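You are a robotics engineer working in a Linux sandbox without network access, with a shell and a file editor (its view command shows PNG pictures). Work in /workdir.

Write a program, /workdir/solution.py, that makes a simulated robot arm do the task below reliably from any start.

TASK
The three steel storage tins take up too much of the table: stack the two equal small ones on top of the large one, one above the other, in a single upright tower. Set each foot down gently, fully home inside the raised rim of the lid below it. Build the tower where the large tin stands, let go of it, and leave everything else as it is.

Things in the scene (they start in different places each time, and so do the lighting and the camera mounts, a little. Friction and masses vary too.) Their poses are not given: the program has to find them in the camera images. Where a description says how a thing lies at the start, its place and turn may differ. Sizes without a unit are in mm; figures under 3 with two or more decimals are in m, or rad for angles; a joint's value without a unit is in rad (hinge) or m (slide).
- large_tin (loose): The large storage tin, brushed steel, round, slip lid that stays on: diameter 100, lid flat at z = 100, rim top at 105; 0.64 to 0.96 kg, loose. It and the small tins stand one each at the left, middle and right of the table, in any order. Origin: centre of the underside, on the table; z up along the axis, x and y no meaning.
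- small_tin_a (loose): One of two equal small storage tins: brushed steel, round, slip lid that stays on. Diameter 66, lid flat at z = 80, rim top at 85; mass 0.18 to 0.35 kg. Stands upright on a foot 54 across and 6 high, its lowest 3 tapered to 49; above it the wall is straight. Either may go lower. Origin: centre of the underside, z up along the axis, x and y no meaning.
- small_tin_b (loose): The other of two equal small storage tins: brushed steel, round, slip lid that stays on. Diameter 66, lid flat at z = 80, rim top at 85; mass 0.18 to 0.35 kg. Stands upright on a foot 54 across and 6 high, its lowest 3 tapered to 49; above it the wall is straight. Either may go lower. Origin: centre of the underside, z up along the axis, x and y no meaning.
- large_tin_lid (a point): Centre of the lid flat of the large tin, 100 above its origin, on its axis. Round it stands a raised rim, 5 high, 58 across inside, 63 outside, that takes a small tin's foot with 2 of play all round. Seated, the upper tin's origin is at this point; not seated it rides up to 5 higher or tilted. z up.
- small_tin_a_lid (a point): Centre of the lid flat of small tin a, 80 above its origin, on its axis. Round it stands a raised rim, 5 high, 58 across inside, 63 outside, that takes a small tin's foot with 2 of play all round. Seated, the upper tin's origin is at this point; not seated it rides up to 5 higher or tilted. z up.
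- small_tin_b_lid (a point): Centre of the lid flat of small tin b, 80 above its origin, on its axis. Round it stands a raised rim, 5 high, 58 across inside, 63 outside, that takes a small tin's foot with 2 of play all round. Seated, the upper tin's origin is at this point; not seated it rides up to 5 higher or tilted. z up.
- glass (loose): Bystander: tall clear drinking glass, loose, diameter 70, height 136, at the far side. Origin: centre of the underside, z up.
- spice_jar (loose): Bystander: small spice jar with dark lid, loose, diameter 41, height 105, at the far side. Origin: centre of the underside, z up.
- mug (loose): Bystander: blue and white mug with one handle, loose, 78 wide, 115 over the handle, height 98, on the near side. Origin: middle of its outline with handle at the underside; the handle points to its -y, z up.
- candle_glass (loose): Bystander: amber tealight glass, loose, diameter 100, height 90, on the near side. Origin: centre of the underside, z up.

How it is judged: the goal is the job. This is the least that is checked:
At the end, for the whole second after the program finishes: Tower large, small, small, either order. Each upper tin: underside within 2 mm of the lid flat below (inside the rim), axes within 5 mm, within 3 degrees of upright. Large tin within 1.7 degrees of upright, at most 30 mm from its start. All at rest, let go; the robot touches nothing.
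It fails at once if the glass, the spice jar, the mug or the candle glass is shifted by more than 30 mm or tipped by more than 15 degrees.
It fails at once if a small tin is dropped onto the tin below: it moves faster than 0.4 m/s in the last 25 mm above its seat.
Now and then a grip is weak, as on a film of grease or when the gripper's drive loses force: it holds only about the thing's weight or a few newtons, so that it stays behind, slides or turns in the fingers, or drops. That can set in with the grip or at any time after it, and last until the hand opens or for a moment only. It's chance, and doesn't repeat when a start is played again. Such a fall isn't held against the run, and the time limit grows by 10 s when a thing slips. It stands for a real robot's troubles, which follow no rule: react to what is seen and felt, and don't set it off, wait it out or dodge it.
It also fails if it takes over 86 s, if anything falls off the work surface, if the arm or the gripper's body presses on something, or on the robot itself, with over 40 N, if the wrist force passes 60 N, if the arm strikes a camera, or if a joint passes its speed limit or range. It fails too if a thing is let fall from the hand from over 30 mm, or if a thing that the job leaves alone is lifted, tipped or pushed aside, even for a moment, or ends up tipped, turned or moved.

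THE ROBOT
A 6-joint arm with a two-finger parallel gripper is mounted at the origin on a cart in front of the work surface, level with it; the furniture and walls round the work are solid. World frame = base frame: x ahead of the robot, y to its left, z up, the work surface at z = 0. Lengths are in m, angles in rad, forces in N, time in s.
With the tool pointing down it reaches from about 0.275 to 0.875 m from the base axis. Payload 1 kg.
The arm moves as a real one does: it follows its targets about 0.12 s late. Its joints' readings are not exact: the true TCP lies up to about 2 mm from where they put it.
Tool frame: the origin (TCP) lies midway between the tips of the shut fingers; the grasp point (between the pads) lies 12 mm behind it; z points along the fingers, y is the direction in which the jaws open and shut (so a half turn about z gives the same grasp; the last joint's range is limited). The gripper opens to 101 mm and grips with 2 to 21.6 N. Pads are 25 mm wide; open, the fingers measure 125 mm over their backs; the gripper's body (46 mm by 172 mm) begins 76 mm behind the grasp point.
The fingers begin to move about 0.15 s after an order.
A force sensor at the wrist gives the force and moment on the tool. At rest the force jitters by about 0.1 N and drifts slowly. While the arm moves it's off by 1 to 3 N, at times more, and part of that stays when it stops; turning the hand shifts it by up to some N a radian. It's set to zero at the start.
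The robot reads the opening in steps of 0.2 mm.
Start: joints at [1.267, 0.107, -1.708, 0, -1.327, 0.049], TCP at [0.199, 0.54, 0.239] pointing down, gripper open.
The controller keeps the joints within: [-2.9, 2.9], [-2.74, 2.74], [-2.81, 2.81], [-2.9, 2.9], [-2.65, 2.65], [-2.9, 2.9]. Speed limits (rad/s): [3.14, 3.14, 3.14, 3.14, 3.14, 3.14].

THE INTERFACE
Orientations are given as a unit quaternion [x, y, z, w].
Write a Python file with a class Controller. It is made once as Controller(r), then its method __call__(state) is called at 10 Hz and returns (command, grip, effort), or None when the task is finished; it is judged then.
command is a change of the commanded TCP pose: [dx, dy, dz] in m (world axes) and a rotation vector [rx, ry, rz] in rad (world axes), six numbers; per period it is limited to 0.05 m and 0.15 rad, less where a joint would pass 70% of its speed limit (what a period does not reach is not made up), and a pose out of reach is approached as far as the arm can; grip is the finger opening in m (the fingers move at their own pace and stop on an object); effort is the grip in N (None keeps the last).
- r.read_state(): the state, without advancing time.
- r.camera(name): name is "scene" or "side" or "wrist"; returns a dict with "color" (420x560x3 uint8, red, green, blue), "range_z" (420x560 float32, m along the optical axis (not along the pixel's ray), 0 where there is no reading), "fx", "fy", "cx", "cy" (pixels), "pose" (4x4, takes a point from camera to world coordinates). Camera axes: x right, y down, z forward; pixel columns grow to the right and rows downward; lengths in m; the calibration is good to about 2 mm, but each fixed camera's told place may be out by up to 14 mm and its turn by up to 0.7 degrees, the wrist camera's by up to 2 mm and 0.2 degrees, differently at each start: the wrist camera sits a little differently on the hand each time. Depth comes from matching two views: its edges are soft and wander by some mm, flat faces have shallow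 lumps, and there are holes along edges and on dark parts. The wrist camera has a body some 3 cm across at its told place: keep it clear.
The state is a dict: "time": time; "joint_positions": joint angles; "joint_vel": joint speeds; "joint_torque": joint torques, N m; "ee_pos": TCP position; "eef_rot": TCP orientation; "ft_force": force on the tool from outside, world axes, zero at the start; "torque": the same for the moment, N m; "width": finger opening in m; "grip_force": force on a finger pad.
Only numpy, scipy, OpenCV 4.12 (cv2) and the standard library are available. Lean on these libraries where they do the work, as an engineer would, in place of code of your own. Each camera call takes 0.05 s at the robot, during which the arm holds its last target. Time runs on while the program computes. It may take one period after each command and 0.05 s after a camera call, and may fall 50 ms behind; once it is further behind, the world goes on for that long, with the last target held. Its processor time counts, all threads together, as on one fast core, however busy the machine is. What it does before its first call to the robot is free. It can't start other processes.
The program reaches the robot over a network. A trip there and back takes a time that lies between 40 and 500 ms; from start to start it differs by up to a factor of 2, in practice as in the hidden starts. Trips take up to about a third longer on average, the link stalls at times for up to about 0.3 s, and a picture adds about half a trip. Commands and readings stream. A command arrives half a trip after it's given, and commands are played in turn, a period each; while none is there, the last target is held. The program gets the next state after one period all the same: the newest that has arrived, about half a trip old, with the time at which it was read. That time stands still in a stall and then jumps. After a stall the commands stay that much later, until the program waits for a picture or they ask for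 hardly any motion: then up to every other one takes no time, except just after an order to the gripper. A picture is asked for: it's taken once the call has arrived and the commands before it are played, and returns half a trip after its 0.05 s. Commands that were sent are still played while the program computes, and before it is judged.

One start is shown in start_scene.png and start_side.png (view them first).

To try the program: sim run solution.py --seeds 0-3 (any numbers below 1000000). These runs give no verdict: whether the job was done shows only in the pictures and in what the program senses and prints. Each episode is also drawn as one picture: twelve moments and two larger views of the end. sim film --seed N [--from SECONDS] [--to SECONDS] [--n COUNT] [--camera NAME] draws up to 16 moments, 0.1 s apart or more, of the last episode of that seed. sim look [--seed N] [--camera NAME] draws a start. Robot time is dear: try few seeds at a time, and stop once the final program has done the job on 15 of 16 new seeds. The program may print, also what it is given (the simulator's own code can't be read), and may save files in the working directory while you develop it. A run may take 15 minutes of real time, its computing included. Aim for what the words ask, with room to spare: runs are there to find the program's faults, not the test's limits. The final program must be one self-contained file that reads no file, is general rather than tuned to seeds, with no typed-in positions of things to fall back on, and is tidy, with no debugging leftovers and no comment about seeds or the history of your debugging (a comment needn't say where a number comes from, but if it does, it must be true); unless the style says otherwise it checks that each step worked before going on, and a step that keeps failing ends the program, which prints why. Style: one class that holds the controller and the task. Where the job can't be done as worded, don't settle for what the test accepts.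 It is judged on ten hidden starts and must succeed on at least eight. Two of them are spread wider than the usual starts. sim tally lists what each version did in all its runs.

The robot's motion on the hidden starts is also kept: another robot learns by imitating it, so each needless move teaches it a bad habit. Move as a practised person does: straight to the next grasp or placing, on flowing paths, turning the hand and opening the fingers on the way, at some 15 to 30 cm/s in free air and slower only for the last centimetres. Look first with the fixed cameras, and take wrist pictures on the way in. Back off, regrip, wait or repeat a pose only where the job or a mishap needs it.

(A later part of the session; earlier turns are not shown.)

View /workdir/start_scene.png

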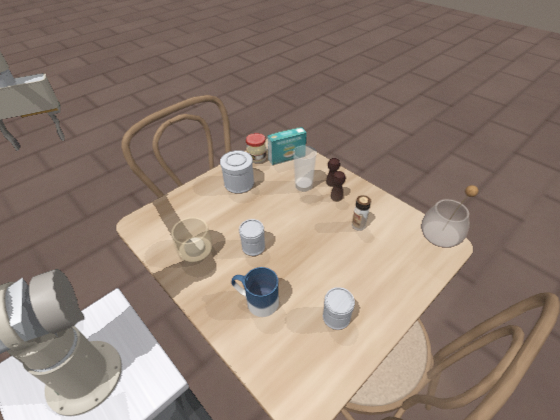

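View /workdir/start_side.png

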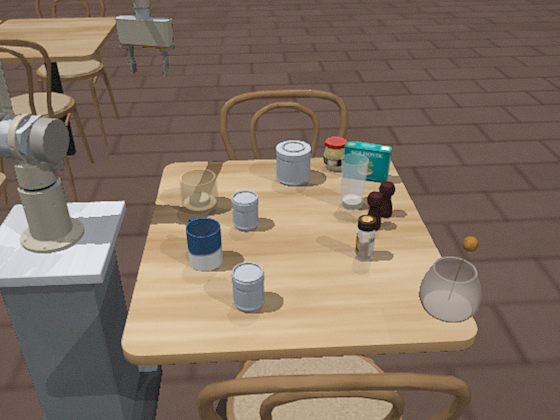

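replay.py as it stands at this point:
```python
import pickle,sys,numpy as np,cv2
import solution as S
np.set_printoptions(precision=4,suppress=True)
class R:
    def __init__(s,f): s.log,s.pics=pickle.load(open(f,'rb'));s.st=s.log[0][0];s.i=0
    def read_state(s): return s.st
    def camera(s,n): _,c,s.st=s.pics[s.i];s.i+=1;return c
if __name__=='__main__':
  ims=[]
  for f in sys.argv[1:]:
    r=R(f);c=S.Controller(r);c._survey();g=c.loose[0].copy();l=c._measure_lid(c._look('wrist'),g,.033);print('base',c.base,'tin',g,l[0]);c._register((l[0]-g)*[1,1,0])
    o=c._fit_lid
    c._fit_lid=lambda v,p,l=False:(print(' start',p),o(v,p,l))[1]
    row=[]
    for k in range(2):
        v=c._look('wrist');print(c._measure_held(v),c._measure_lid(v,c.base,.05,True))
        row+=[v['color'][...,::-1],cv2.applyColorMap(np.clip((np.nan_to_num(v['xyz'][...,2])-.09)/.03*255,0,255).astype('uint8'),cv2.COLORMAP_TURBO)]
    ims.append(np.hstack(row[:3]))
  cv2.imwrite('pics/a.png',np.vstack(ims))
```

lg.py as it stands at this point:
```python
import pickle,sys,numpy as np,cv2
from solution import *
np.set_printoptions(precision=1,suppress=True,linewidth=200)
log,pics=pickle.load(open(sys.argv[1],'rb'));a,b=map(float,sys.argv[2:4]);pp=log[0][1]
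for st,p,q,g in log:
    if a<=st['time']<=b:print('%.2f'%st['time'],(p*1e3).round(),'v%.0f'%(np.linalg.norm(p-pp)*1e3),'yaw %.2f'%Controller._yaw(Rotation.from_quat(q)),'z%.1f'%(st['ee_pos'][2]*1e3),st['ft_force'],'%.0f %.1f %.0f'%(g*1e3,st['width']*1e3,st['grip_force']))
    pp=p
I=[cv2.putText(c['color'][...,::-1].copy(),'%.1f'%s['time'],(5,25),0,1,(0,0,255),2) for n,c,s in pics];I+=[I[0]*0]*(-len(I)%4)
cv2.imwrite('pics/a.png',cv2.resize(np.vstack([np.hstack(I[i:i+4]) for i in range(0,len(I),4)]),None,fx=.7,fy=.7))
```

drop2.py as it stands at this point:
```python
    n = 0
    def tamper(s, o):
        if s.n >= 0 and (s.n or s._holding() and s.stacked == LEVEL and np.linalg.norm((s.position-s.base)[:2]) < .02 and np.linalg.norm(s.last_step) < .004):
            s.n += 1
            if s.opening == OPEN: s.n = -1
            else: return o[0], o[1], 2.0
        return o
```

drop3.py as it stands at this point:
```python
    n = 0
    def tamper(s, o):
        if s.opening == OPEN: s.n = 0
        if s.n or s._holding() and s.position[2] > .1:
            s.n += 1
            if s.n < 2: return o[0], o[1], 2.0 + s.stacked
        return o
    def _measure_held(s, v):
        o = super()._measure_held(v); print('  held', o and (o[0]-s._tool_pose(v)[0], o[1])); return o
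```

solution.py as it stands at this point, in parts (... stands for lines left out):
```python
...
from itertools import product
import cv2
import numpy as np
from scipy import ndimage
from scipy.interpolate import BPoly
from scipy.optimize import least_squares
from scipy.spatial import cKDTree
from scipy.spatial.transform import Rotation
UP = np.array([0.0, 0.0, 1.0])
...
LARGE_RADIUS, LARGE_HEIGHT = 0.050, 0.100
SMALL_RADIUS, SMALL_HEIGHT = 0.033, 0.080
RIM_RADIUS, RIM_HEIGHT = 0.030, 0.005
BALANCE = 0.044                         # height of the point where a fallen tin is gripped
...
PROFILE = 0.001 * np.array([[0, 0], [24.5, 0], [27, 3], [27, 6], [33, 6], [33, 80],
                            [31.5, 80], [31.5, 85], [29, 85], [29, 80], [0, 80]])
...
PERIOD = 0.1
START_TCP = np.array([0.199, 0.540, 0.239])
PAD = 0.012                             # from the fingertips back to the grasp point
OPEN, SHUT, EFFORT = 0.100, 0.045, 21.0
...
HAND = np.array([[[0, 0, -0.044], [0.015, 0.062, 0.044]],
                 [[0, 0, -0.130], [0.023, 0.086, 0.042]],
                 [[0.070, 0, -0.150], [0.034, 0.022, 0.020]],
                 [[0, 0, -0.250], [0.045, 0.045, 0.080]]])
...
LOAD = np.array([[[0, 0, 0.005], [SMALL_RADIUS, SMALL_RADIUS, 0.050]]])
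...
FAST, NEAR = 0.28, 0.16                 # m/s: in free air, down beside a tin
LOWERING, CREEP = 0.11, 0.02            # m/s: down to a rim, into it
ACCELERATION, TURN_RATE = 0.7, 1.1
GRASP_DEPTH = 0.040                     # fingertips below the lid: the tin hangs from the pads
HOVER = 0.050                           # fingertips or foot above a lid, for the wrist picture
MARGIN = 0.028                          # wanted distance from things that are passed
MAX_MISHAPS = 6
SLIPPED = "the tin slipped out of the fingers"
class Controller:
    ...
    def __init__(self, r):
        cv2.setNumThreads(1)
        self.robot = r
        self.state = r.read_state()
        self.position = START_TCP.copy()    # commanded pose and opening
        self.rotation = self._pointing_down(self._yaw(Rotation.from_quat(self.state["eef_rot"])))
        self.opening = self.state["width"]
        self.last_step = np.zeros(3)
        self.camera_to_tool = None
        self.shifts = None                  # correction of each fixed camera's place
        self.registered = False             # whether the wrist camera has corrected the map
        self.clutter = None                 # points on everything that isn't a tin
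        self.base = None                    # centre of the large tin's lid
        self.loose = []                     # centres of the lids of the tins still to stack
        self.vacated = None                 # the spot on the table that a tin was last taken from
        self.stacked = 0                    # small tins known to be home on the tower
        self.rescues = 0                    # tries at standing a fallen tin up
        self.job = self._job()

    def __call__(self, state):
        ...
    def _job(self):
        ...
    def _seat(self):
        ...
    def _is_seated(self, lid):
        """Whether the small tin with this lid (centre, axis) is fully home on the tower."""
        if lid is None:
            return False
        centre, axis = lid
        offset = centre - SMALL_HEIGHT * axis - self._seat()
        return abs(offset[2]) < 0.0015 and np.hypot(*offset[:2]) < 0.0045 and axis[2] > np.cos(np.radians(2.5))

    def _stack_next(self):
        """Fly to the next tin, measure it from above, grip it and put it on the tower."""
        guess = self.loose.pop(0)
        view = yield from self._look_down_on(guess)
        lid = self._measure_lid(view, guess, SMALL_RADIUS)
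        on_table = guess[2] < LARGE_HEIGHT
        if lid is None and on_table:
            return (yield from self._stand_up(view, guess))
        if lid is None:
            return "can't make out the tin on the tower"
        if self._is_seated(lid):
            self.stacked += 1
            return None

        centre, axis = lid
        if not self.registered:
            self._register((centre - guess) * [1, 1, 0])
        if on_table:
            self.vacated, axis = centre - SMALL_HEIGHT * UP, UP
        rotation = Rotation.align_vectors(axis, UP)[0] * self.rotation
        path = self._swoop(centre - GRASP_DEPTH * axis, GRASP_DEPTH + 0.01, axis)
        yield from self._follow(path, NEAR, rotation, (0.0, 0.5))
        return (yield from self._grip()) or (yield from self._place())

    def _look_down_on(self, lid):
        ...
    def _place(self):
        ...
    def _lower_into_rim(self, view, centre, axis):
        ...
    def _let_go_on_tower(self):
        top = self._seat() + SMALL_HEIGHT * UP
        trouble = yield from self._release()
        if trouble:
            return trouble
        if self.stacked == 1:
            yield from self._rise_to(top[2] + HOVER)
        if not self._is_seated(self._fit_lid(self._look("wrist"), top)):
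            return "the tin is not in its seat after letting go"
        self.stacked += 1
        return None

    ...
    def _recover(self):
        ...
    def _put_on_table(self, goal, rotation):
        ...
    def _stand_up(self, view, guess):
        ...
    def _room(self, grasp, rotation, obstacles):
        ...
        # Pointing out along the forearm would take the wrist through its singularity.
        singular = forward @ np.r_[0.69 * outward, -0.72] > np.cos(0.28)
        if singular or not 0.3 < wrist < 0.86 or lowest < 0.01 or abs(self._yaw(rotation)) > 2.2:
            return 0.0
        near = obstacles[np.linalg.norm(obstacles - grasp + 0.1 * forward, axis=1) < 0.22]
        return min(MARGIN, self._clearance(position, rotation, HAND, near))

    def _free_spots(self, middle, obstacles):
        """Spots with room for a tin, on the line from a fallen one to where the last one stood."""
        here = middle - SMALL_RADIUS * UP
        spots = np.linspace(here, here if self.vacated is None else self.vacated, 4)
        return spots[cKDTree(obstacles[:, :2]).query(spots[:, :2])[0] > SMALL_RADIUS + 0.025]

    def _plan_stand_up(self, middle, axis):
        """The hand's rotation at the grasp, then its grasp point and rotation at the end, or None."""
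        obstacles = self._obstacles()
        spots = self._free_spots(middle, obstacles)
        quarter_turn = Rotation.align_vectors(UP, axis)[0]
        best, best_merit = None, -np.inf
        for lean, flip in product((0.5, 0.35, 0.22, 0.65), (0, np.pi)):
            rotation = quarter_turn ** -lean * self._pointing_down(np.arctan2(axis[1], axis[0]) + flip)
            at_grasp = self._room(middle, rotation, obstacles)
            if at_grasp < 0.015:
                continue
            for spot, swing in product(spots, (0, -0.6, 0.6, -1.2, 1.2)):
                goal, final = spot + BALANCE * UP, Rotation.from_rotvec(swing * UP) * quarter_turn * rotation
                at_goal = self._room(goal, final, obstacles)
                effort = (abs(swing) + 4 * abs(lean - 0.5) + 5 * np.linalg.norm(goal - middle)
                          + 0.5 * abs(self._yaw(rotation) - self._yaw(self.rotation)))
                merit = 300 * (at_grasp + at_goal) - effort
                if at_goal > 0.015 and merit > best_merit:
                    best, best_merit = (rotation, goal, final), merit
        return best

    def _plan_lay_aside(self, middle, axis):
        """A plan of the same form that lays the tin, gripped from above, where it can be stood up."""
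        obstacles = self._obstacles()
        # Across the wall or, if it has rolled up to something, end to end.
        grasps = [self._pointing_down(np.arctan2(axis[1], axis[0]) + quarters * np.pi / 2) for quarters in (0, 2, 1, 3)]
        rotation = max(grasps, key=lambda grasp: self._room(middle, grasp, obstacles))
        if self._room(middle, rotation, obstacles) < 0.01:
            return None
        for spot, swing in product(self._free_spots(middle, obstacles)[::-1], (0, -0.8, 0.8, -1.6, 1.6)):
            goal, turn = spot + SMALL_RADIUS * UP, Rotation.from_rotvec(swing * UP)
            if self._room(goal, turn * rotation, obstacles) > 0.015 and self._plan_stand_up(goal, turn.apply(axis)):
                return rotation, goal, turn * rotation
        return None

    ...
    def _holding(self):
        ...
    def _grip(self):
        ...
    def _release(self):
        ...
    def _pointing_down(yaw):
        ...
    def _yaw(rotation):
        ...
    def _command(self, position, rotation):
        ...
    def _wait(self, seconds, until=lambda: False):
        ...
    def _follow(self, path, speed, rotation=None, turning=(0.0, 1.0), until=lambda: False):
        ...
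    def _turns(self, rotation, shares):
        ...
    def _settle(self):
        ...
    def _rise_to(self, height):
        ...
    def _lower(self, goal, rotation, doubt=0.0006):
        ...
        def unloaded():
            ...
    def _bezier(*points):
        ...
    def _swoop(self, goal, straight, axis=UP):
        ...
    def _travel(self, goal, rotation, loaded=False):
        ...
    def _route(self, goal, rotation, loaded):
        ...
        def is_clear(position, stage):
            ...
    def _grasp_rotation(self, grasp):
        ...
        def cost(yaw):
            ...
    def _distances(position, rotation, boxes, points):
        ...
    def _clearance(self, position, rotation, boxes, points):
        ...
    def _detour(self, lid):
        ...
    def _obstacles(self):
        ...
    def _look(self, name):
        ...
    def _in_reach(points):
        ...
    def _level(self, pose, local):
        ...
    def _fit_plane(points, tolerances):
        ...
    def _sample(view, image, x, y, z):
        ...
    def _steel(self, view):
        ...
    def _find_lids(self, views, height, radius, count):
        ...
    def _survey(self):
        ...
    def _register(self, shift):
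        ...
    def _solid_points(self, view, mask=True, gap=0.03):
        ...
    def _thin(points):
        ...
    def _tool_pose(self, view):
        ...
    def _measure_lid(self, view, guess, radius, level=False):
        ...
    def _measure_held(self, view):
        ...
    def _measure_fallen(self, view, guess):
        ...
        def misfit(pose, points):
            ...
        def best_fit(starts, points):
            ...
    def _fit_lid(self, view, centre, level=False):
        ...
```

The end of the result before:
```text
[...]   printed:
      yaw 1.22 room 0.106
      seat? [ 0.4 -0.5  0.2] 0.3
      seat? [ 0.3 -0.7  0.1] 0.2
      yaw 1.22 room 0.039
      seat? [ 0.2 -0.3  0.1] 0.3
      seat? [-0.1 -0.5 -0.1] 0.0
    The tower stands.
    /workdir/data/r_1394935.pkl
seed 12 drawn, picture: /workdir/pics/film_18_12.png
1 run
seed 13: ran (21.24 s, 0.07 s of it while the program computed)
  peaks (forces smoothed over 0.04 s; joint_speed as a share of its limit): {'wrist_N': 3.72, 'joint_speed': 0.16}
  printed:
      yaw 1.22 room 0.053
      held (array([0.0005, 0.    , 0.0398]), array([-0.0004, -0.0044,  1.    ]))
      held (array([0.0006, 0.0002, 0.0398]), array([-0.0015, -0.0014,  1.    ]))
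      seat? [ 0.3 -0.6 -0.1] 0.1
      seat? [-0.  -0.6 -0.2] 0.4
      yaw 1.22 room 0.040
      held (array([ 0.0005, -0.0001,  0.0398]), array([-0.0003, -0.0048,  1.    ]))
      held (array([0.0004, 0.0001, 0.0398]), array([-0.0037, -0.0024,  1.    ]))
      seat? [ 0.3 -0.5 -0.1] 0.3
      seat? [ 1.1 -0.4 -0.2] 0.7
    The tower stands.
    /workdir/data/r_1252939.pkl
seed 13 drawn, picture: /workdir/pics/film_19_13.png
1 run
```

```bash
cd /workdir; cat > r10.py <<'E'
from replay import *
from solution import *
r=R('data/r_1113997.pkl');c=Controller(r);c._survey();g=c.loose.pop(0);l=c._measure_lid(c._look('wrist'),g,.033);c._register((l[0]-g)*[1,1,0]);c.vacated=l[0]-.08*UP
m=np.array([0.4442, 0.1474, 0.034 ]);a=np.array([-0.5253,  0.8509,0]);O=c._obstacles()
print(c.vacated,c._free_spots(m,O))
for q in range(4):
    G=c._pointing_down(np.arctan2(a[1],a[0])+q*np.pi/2);print(q,c._yaw(G),c._room(m,G,O),O[c._distances(m-.012*UP,G,HAND,O).argmin()])
print(c._plan_lay_aside(m,a))
E
python3 r10.py
sed -i 's/else: return o\[0\], o\[1\], 2.0/elif s.n < 3: return o[0], .070, 21./' drop2.py
sed -i 's/return o\[0\], o\[1\], 2.0 + s.stacked/return o[0], .0659, 21./' drop3.py
(cat solution.py devtail.py drop2.py; echo LEVEL=0) > devdrop.py; sim run devdrop.py --seeds 11
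(cat solution.py devtail.py drop2.py; echo LEVEL=1) > devdrop.py; sim run devdrop.py --seeds 12
cat solution.py devtail.py drop3.py > devdrop.py; sim run devdrop.py --seeds 13
```

```text
[0.4678 0.1318 0.0008] [[0.4599 0.137  0.0009]
 [0.4678 0.1318 0.0008]]
0 2.1238729447543623 0.0 [0.3927 0.1207 0.0829]
1 -2.5885160356303274 0.0 [0.3872 0.1539 0.0441]
2 -1.017719708835431 0.0 [0.3927 0.1207 0.0829]
3 0.5530766179594655 0.028 [0.3872 0.1539 0.0441]
None
seed 11: ran (24.03 s, 0.12 s of it while the program computed)
  peaks (forces smoothed over 0.04 s; joint_speed as a share of its limit): {'wrist_N': 22.32, 'joint_speed': 0.18}
  printed:
      yaw 0.58 room 0.037
      seat? [16.3 -0.4  2.7] 6.4
    Mishap at 7.8 s: the tin slipped out of the fingers
      rec 0 [array([ 0.6255, -0.0114,  0.1802]), array([ 0.5488, -0.1224,  0.08  ])]
      yaw 0.58 room 0.035
      seat? [13.4  2.7  0.2] 0.2
      seat? [ 0.8 -0.3  0.5] 0.4
      seat? [ 0.6 -0.4  0.5] 0.3
      yaw 0.15 room 0.040
      seat? [ 0.4 -0.5  0.4] 0.1
      seat? [-0.  -0.4  0.1] 0.1
    The tower stands.
    /workdir/data/r_1105159.pkl
seed 11 drawn, picture: /workdir/pics/film_20_11.png
1 run
seed 12: ran (24.14 s, 0.12 s of it while the program computed)
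  peaks (forces smoothed over 0.04 s; joint_speed as a share of its limit): {'wrist_N': 21.93, 'joint_speed': 0.17}
  printed:
      yaw 1.22 room 0.106
      seat? [ 0.4 -0.6  0.2] 0.3
      seat? [ 0.3 -0.8  0.1] 0.2
      yaw 1.22 room 0.039
      seat? [ 1.1 -6.9  3. ] 8.0
    The foot did not go home in the rim
      seat? [ 0.3 -0.4  0.1] 0.1
      seat? [ 0.6 -0.2 -0.1] 0.2
    The tower stands.
    /workdir/data/r_1394935.pkl
seed 12 drawn, picture: /workdir/pics/film_21_12.png
1 run
seed 13: ran (21.24 s, 0.07 s of it while the program computed)
  peaks (forces smoothed over 0.04 s; joint_speed as a share of its limit): {'wrist_N': 3.72, 'joint_speed': 0.16}
  printed:
      yaw 1.22 room 0.053
      held (array([0.0005, 0.    , 0.0398]), array([-0.0005, -0.0046,  1.    ]))
      held (array([0.0005, 0.0002, 0.0398]), array([-0.0014, -0.0007,  1.    ]))
      seat? [ 0.3 -0.7 -0.1] 0.1
      seat? [ 0.1 -0.6 -0.2] 0.4
      yaw 1.22 room 0.040
      held (array([ 0.0005, -0.0001,  0.0398]), array([-0.001 , -0.0053,  1.    ]))
      held (array([0.0004, 0.0001, 0.0399]), array([-0.0025, -0.0025,  1.    ]))
      seat? [ 0.1 -0.5 -0.1] 0.2
      seat? [ 1.1 -0.4 -0.2] 0.7
    The tower stands.
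    /workdir/data/r_1252939.pkl
seed 13 drawn, picture: /workdir/pics/film_22_13.png
1 run
```

```bash
cd /workdir; python3 lg.py data/r_1105159.pkl 6.3 8.8; cat edh.py - > ed4.py <<'E'
between("    def _free_spots","    def _plan_stand_up",'''    def _free_spots(self, middle, obstacles):
        """Some spots on the table with room for a tin, those nearest to a fallen one first."""
        here = middle - SMALL_RADIUS * UP
        spots = np.vstack([here, self.table + here[2] * UP])
        spots = spots[cKDTree(obstacles[:, :2]).query(spots[:, :2])[0] > SMALL_RADIUS + 0.03]
        chosen = []
        while len(spots) and len(chosen) < 8:
            chosen.append(spots[np.linalg.norm(spots - here, axis=1).argmin()])
            spots = spots[np.linalg.norm(spots - chosen[-1], axis=1) > 0.045]
        return chosen

''')
rep("obstacles)[::-1], (0,","obstacles), (0,")
rep("        self.base = None ","        self.table = None                   # points with bare table all round them\n        self.base = None ")
rep('''> 0.015]

        camera =''','''> 0.015]
        table = np.vstack([view["xyz"][abs(view["xyz"][..., 2]) < 0.006] + shift for view, shift in zip(views, self.shifts)])
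        table = self._thin(table[self._in_reach(table)] * [1, 1, 0])
        self.table = table[cKDTree(table).query_ball_point(table, 0.05, return_length=True) > 70]

        camera =''')
rep('''is fully home on the tower."""''','''is fully home on the tower.

        Only inside the rim can it stand upright at the height of the lid flat.
        """''')
rep("< 0.0045 and axis[2] > np.cos(np.radians(2.5))\n",'''< 0.03 and axis[2] > np.cos(np.radians(2))

    def _count_if_seated(self, lid):
        """Add a tin that stands free to the tower if it is home."""
        seated = self._is_seated(lid)
        if seated:
            self.base[:2] = lid[0][:2]
            self.stacked += 1
        return seated
''')
rep('''        if self._is_seated(lid):
            self.stacked += 1
''','''        if self._count_if_seated(lid):
''')
rep('''self._is_seated(self._fit_lid(self._look("wrist"), top)):
            return "the tin is not in its seat after letting go"
        self.stacked += 1
''','''self._count_if_seated(self._fit_lid(self._look("wrist"), top)):
            return "the tin is not in its seat after letting go"
''')
open('solution.py','w').write(s)
E
python3 ed4.py; python3 r10.py | tail -2
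cat solution.py devtail.py drop.py > devdrop.py; sim run devdrop.py --seeds 10
sed -i 's/.0659/.0668/' drop3.py; cat solution.py devtail.py drop3.py > devdrop.py; sim run devdrop.py --seeds 14
```

View /workdir/pics/a.png

```text
6.33 [606. -23. 194.] v13 yaw 0.58 z192.5 [ 0.3 -1.  -3.1] 45 65.6 21
6.43 [610. -28. 191.] v7 yaw 0.58 z197.2 [-1.2  0.  -3.6] 45 65.6 21
6.53 [611. -29. 190.] v2 yaw 0.58 z198.4 [-1.  -0.2 -3. ] 45 65.6 21
6.62 [612. -28. 189.] v2 yaw 0.58 z196.8 [-0.5  1.  -3.3] 45 65.6 21
7.11 [615. -24. 187.] v6 yaw 0.58 z192.6 [-0.4 -0.1  0.5] 45 70.0 0
7.21 [620. -18. 180.] v10 yaw 0.58 z190.8 [-1.2 -0.2 -0.4] 45 70.0 0
7.30 [624. -13. 172.] v10 yaw 0.58 z191.2 [-0.6 -0.4  0.4] 45 70.0 0
7.42 [625. -12. 161.] v10 yaw 0.58 z187.8 [-2.5  0.8  2.6] 45 67.8 2
7.52 [625. -12. 187.] v26 yaw 0.58 z187.1 [-5.8  0.3 11.4] 45 55.9 13
7.59 [625. -12. 189.] v2 yaw 0.58 z188.2 [-5.1 -1.8 17.6] 100 47.7 16
7.95 [625. -12. 196.] v7 yaw 0.58 z185.7 [ 0.  -0.5  0.4] 100 45.1 0
8.04 [625. -12. 209.] v13 yaw 0.58 z185.8 [ 0.4 -0.6  0.4] 100 45.1 0
8.15 [625. -12. 222.] v13 yaw 0.58 z186.4 [ 0.4 -0.1 -0.8] 100 49.1 0
8.24 [625. -12. 228.] v7 yaw 0.58 z189.9 [-1.  -0.3 -1.1] 100 60.5 0
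8.34 [625. -12. 230.] v2 yaw 0.58 z203.0 [-0.6 -0.6 -0.4] 100 74.6 0
8.44 [625. -12. 230.] v0 yaw 0.58 z218.9 [-1.  -0.5  0.2] 100 88.9 0
                            [-0.8659, -0.5002, -0.    ],
                            [ 0.    ,  0.    , -1.    ]])))
seed 10: ran (54.72 s, 0.6 s of it while the program computed)
  peaks (forces smoothed over 0.04 s; joint_speed as a share of its limit): {'wrist_N': 9.62, 'joint_speed': 0.52}
  printed:
      yaw 0.58 room 0.040
    Mishap at 6.8 s: the tin slipped out of the fingers
      rec 0 [array([0.4473, 0.1413, 0.08  ]), array([0.6832, 0.0823, 0.08  ])]
      yaw 0.29 room 0.035
      fallen 9.65 (array([0.4442, 0.1474, 0.034 ]), array([-0.5253,  0.8509,  0.    ]))
      fallen 11.125 (array([0.4441, 0.146 , 0.034 ]), array([-0.5252,  0.851 ,  0.    ]))
      yaw -0.73 room 0.037
      fallen 19.4083 (array([0.4701, 0.0974, 0.034 ]), array([0.8767, 0.4811, 0.    ]))
      fallen 22.5333 (array([0.4674, 0.0945, 0.0352]), array([0.8661, 0.4999, 0.    ]))
      yaw 1.10 room 0.051
    Mishap at 34.5 s: the tin slipped out of the fingers
      rec 0 [array([0.5389, 0.1238, 0.08  ]), array([0.6836, 0.0824, 0.08  ])]
      yaw 1.10 room 0.052
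      seat? [ 0.6 -0.9 -0.4] 0.2
      seat? [ 0.4 -1.  -0.4] 0.2
      yaw 1.10 room 0.047
      seat? [ 0.1 -0.9 -0.5] 0.1
      seat? [ 0.  -0.  -0.4] 0.5
    The tower stands.
    /workdir/data/r_1113997.pkl
seed 10 drawn, picture: /workdir/pics/film_23_10.png
1 run
seed 14: ran (65.1 s, 1.21 s of it while the program computed)
  peaks (forces smoothed over 0.04 s; joint_speed as a share of its limit): {'wrist_N': 7.76, 'joint_speed': 0.61}
  printed:
      yaw 1.22 room 0.054
    Mishap at 6.5 s: the tin slipped out of the fingers
      rec 0 [array([ 0.4633, -0.1403,  0.08  ]), array([0.6788, 0.0173, 0.08  ])]
      yaw 1.22 room 0.051
    Mishap at 10.7 s: the tin slipped out of the fingers
      rec 0 [array([ 0.378 , -0.0895,  0.08  ]), array([0.6743, 0.0195, 0.08  ])]
      yaw 0.73 room 0.034
    Mishap at 15.7 s: the fingers did not close on the tin
      rec 0 [array([ 0.3881, -0.0931,  0.08  ]), array([0.6752, 0.0206, 0.08  ])]
      yaw 0.73 room 0.039
      fallen 18.025 (array([ 0.3924, -0.0857,  0.035 ]), array([-0.9744,  0.225 ,  0.    ]))
      fallen 19.7417 (array([ 0.393 , -0.0865,  0.035 ]), array([-0.9727,  0.2322,  0.    ]))
      yaw 0.54 room 0.049
      fallen 26.5917 (array([ 0.3925, -0.082 ,  0.035 ]), array([-0.4945,  0.8692,  0.    ]))
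      fallen 30.1 (array([ 0.3929, -0.0806,  0.0332]), array([-0.512,  0.859,  0.   ]))
    Mishap at 33.3 s: the tin slipped out of the fingers
      rec 0 [array([ 0.3778, -0.0701,  0.08  ]), array([0.6751, 0.0201, 0.08  ])]
      yaw -1.75 room 0.038
      fallen 34.9833 (array([ 0.386 , -0.0593,  0.035 ]), array([-0.486,  0.874,  0.   ]))
      fallen 37.5417 (array([ 0.383 , -0.0609,  0.0332]), array([-0.4602,  0.8878,  0.    ]))
    Mishap at 40.6 s: the tin slipped out of the fingers
      rec 0 [array([ 0.3658, -0.0525,  0.08  ]), array([0.6755, 0.0193, 0.08  ])]
      yaw -1.32 room 0.040
      fallen 42.0833 (array([ 0.3734, -0.0418,  0.035 ]), array([-0.4231,  0.9061,  0.    ]))
      fallen 44.4583 (array([ 0.3714, -0.0434,  0.0331]), array([-0.4117,  0.9113,  0.    ]))
      yaw -1.13 room 0.053
      held (array([ 0.0007, -0.001 ,  0.0255]), array([ 0.0335, -0.0316,  0.9989]))
      held (array([-0.0002, -0.0003,  0.0255]), array([-0.0013, -0.0054,  1.    ]))
      seat? [ 0.5  0.7 -0.4] 0.3
      seat? [ 0.6  0.7 -0.5] 0.3
      yaw -1.13 room 0.039
    Mishap at 63.7 s: the tin slipped out of the fingers
    Stopping after 6 mishaps: the tin slipped out of the fingers
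    /workdir/data/r_1279734.pkl
seed 14 drawn, picture: /workdir/pics/film_24_14.png
1 run
```

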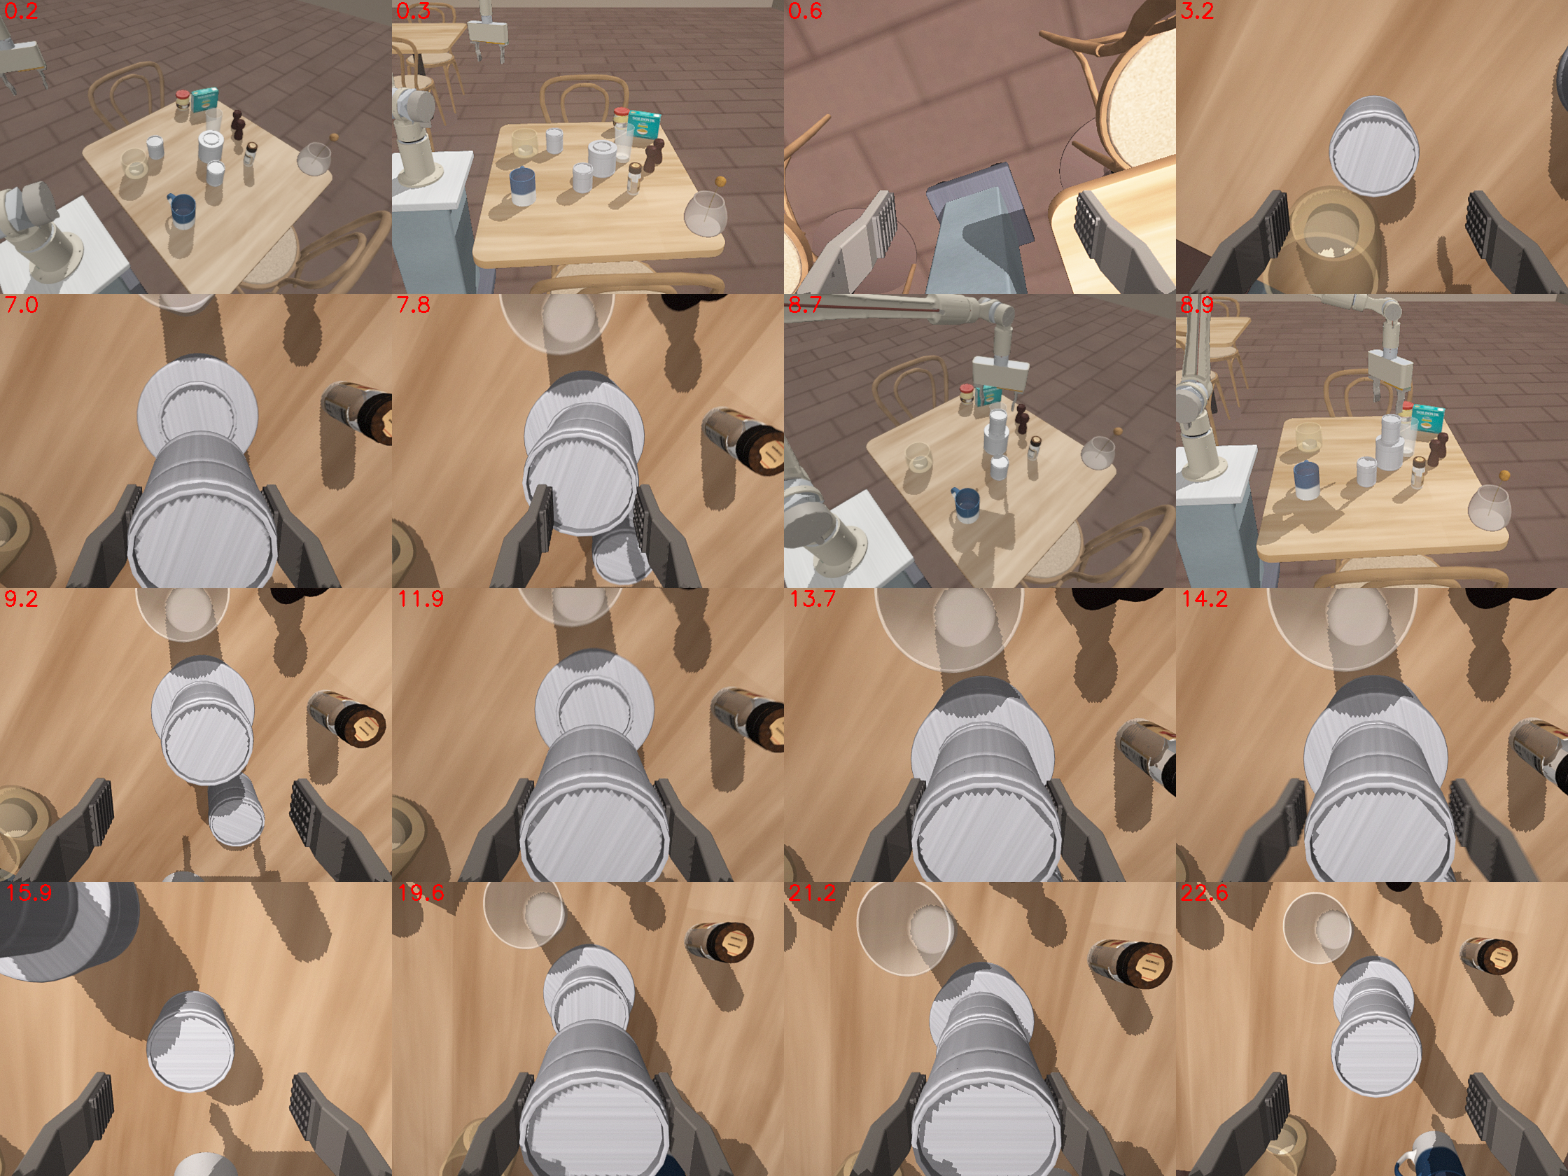

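```bash
cd /workdir; python3 lg.py data/r_1105159.pkl 9 14 | awk 'NR%4==0'; echo; python3 lg.py data/r_1113997.pkl 32.8 34.5;echo; python3 lg.py data/r_1279734.pkl 12 16 | awk 'NR%2==0'; python3 lg.py data/r_1279734.pkl 31.7 33.3
cat > chk.py <<'E'
from replay import *
from solution import *
ims=[]
for f,t,g in(('1105159',9.2,[.6255,-.0114,.18]),('1279734',12.6,[.378,-.0895,.08]),('1279734',18,[.388,-.093,.08])):
    r=R(f'data/r_{f}.pkl');c=Controller(r);c._survey();r.i=min((abs(p[2]['time']-t),i) for i,p in enumerate(r.pics) if p[0]=='wrist')[1]
    v=c._look('wrist');print(c._measure_lid(v,np.array(g),.033));ims.append(v['color'][...,::-1])
cv2.imwrite('pics/a.png',np.hstack(ims))
E
python3 chk.py
```

View /workdir/pics/a.png

```text
9.57 [638.  -9. 201.] v14 yaw 0.58 z229.5 [-1.1 -0.3  0.2] 100 100.1 0
9.96 [639.  -9. 148.] v11 yaw 0.58 z192.1 [-0.5  0.3  0.9] 100 100.1 0
10.36 [639.  -9. 140.] v0 yaw 0.58 z142.8 [-0.5 -0.3 -0.6] 45 100.1 0
10.75 [639.  -9. 140.] v0 yaw 0.58 z140.4 [-0.5 -0.  -0.1] 45 75.2 0
11.15 [638.  -9. 175.] v16 yaw 0.58 z140.5 [-0.3  0.3  0.3] 45 65.6 21
11.57 [614. -19. 190.] v1 yaw 0.58 z184.8 [-1.1  0.6 -1.7] 45 65.6 21
12.18 [634.  -9. 174.] v11 yaw 0.58 z188.5 [-1.3 -0.  -2.6] 45 65.6 21
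12.59 [637.  -8. 146.] v2 yaw 0.58 z162.5 [-0.1 -0.1 -2. ] 45 65.6 21
12.98 [637.  -8. 140.] v1 yaw 0.58 z144.8 [-0.4 -0.1 -2.5] 45 65.6 21
13.39 [637.  -8. 140.] v0 yaw 0.58 z140.6 [-0.6  0.2 -0.8] 100 65.6 21

32.87 [541. 126.  41.] v0 yaw 1.10 z41.3 [ 0.2 -0.1 -0.8] 45 100.1 0
32.94 [541. 126.  41.] v0 yaw 1.10 z40.7 [ 0.1 -0.7 -0.1] 45 100.1 0
33.07 [541. 126.  41.] v0 yaw 1.10 z40.9 [-0.2 -0.2 -0.4] 45 98.3 0
33.17 [541. 126.  41.] v0 yaw 1.10 z40.7 [-0.4 -0.5 -0.3] 45 86.7 0
33.27 [541. 126.  41.] v0 yaw 1.10 z40.9 [-0.2 -0.2 -0.2] 45 72.8 0
33.36 [541. 126.  43.] v2 yaw 1.10 z40.8 [-0.5  0.   0. ] 45 65.6 21
33.46 [541. 126.  49.] v6 yaw 1.10 z40.8 [-0.  -0.2 -0. ] 45 65.6 21
33.52 [541. 126.  62.] v13 yaw 1.10 z40.8 [-0.  -0.2  0.3] 45 65.8 12
33.67 [541. 126.  81.] v19 yaw 1.10 z40.8 [ 0.3 -0.5  0.3] 45 65.8 10
33.76 [542. 121. 105.] v24 yaw 1.10 z40.9 [ 1.1 -0.1 -0.8] 45 65.8 10
33.83 [543. 111. 129.] v27 yaw 1.10 z42.0 [ 0.3 -1.  -2.1] 45 65.8 10
33.97 [545.  95. 150.] v27 yaw 1.10 z54.4 [-0.7 -0.5 -1.8] 45 65.8 10
34.06 [548.  74. 168.] v27 yaw 1.10 z71.0 [-0.2 -0.6 -1.1] 45 65.8 10
34.16 [549.  64. 176.] v13 yaw 1.10 z93.8 [0.1 0.4 0.1] 45 52.4 0
34.25 [550.  59. 181.] v7 yaw 1.10 z117.4 [-0.7  0.6  0.7] 45 46.0 0
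34.35 [550.  57. 183.] v3 yaw 1.10 z140.4 [-1.2  0.4  0.4] 45 45.1 0
34.47 [550.  58. 183.] v1 yaw 1.10 z162.6 [-0.3 -0.1  1. ] 100 45.1 0

12.16 [378. -89. 131.] v6 yaw 0.73 z162.8 [-1.2  0.1 -0.4] 100 100.1 0
12.36 [377. -91. 129.] v2 yaw 0.73 z138.9 [-0.6  0.3 -0.2] 100 100.1 0
12.77 [ 368. -105.  120.] v13 yaw 0.73 z130.2 [0.2 0.5 0.2] 100 100.1 0
12.97 [ 359. -121.   96.] v16 yaw 0.73 z126.2 [-0.3  1.4  0.1] 100 100.1 0
13.18 [ 357. -124.   64.] v16 yaw 0.73 z110.4 [-0.3  0.7  1. ] 100 100.1 0
13.38 [ 357. -124.   36.] v13 yaw 0.73 z80.4 [-1.  -0.3 -0.5] 100 100.1 0
13.57 [ 357. -124.   28.] v2 yaw 0.73 z50.7 [ 0.4 -0.3 -0.8] 100 100.1 0
13.77 [ 357. -124.   28.] v0 yaw 0.73 z30.2 [-0.7  0.3 -0.6] 45 100.1 0
13.97 [ 357. -124.   28.] v0 yaw 0.73 z27.7 [-0.1  0.1 -0.2] 45 96.8 0
14.18 [ 357. -124.   28.] v0 yaw 0.73 z27.1 [-0.9  0.   0.1] 45 70.4 0
14.38 [ 357. -124.   28.] v0 yaw 0.73 z27.2 [-0.4  0.5 -0.3] 45 46.6 0
14.57 [ 357. -124.   28.] v0 yaw 0.73 z27.1 [-0.8  0.4 -0.4] 45 45.1 0
14.78 [ 357. -124.   28.] v0 yaw 0.73 z27.1 [-0.8  0.5 -0.1] 45 45.1 0
14.97 [ 357. -124.   28.] v0 yaw 0.73 z27.0 [-0.8  0.5  0.2] 45 45.1 0
15.17 [ 357. -124.   28.] v0 yaw 0.73 z27.0 [-0.9  0.4  0.2] 45 45.1 0
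15.38 [ 357. -124.   28.] v0 yaw 0.73 z27.0 [-0.7  0.2  0.4] 45 45.1 0
15.57 [ 357. -124.   28.] v0 yaw 0.73 z27.0 [-0.7  0.4  0.4] 45 45.1 0
15.78 [ 357. -124.   36.] v6 yaw 0.73 z27.0 [-0.8  0.2  0.3] 100 45.1 0
15.97 [ 357. -124.   68.] v19 yaw 0.73 z28.0 [-0.2  0.4 -1. ] 100 48.2 0
31.76 [397. -88.  25.] v0 yaw -1.03 z23.7 [-0.   0.2 -0. ] 45 70.4 0
31.84 [397. -88.  26.] v2 yaw -1.03 z23.7 [ 0.6  0.6 -0.3] 45 65.8 21
31.92 [397. -88.  33.] v7 yaw -1.03 z23.7 [ 0.   0.4 -0.3] 45 65.8 21
31.92 [397. -88.  47.] v14 yaw -1.03 z23.7 [ 0.   0.4 -0.3] 45 65.8 21
32.16 [397. -88.  68.] v21 yaw -1.03 z23.9 [-0.2  0.1 -3.4] 45 65.8 21
32.26 [397. -88.  93.] v24 yaw -1.03 z25.8 [-0.4 -0.5 -5.2] 45 65.8 21
32.36 [398. -87. 115.] v22 yaw -1.04 z34.4 [ 0.   1.  -3.7] 45 65.8 21
32.47 [398. -87. 133.] v18 yaw -1.04 z50.6 [-0.9  0.7 -3.7] 45 65.8 21
32.56 [399. -86. 148.] v15 yaw -1.04 z68.2 [-0.4  1.2 -5.3] 45 65.8 21
32.65 [399. -85. 161.] v13 yaw -1.04 z89.9 [-1.8 -1.  -3.4] 45 65.8 21
32.75 [400. -84. 173.] v13 yaw -1.04 z114.3 [-2.3  1.8 -0.8] 45 66.7 0
32.86 [401. -83. 185.] v12 yaw -1.04 z134.3 [-0.4  0.5 -1.3] 45 60.1 0
32.95 [401. -83. 191.] v6 yaw -1.04 z146.8 [0.9 0.5 0.1] 45 48.6 0
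33.05 [401. -82. 194.] v3 yaw -1.04 z160.4 [ 0.9  1.5 -0.3] 45 45.5 0
33.16 [401. -82. 196.] v1 yaw -1.04 z173.8 [-0.  -0.  -0.4] 45 45.1 0
33.26 [400. -81. 196.] v2 yaw -1.04 z185.3 [ 1.2 -0.8  0.8] 100 45.1 0
(array([ 0.6386, -0.0086,  0.1804]), array([-0.0023,  0.0016,  1.    ]))
(array([ 0.3575, -0.1225,  0.0703]), array([ 0.6074, -0.0473,  0.793 ]))
None
```

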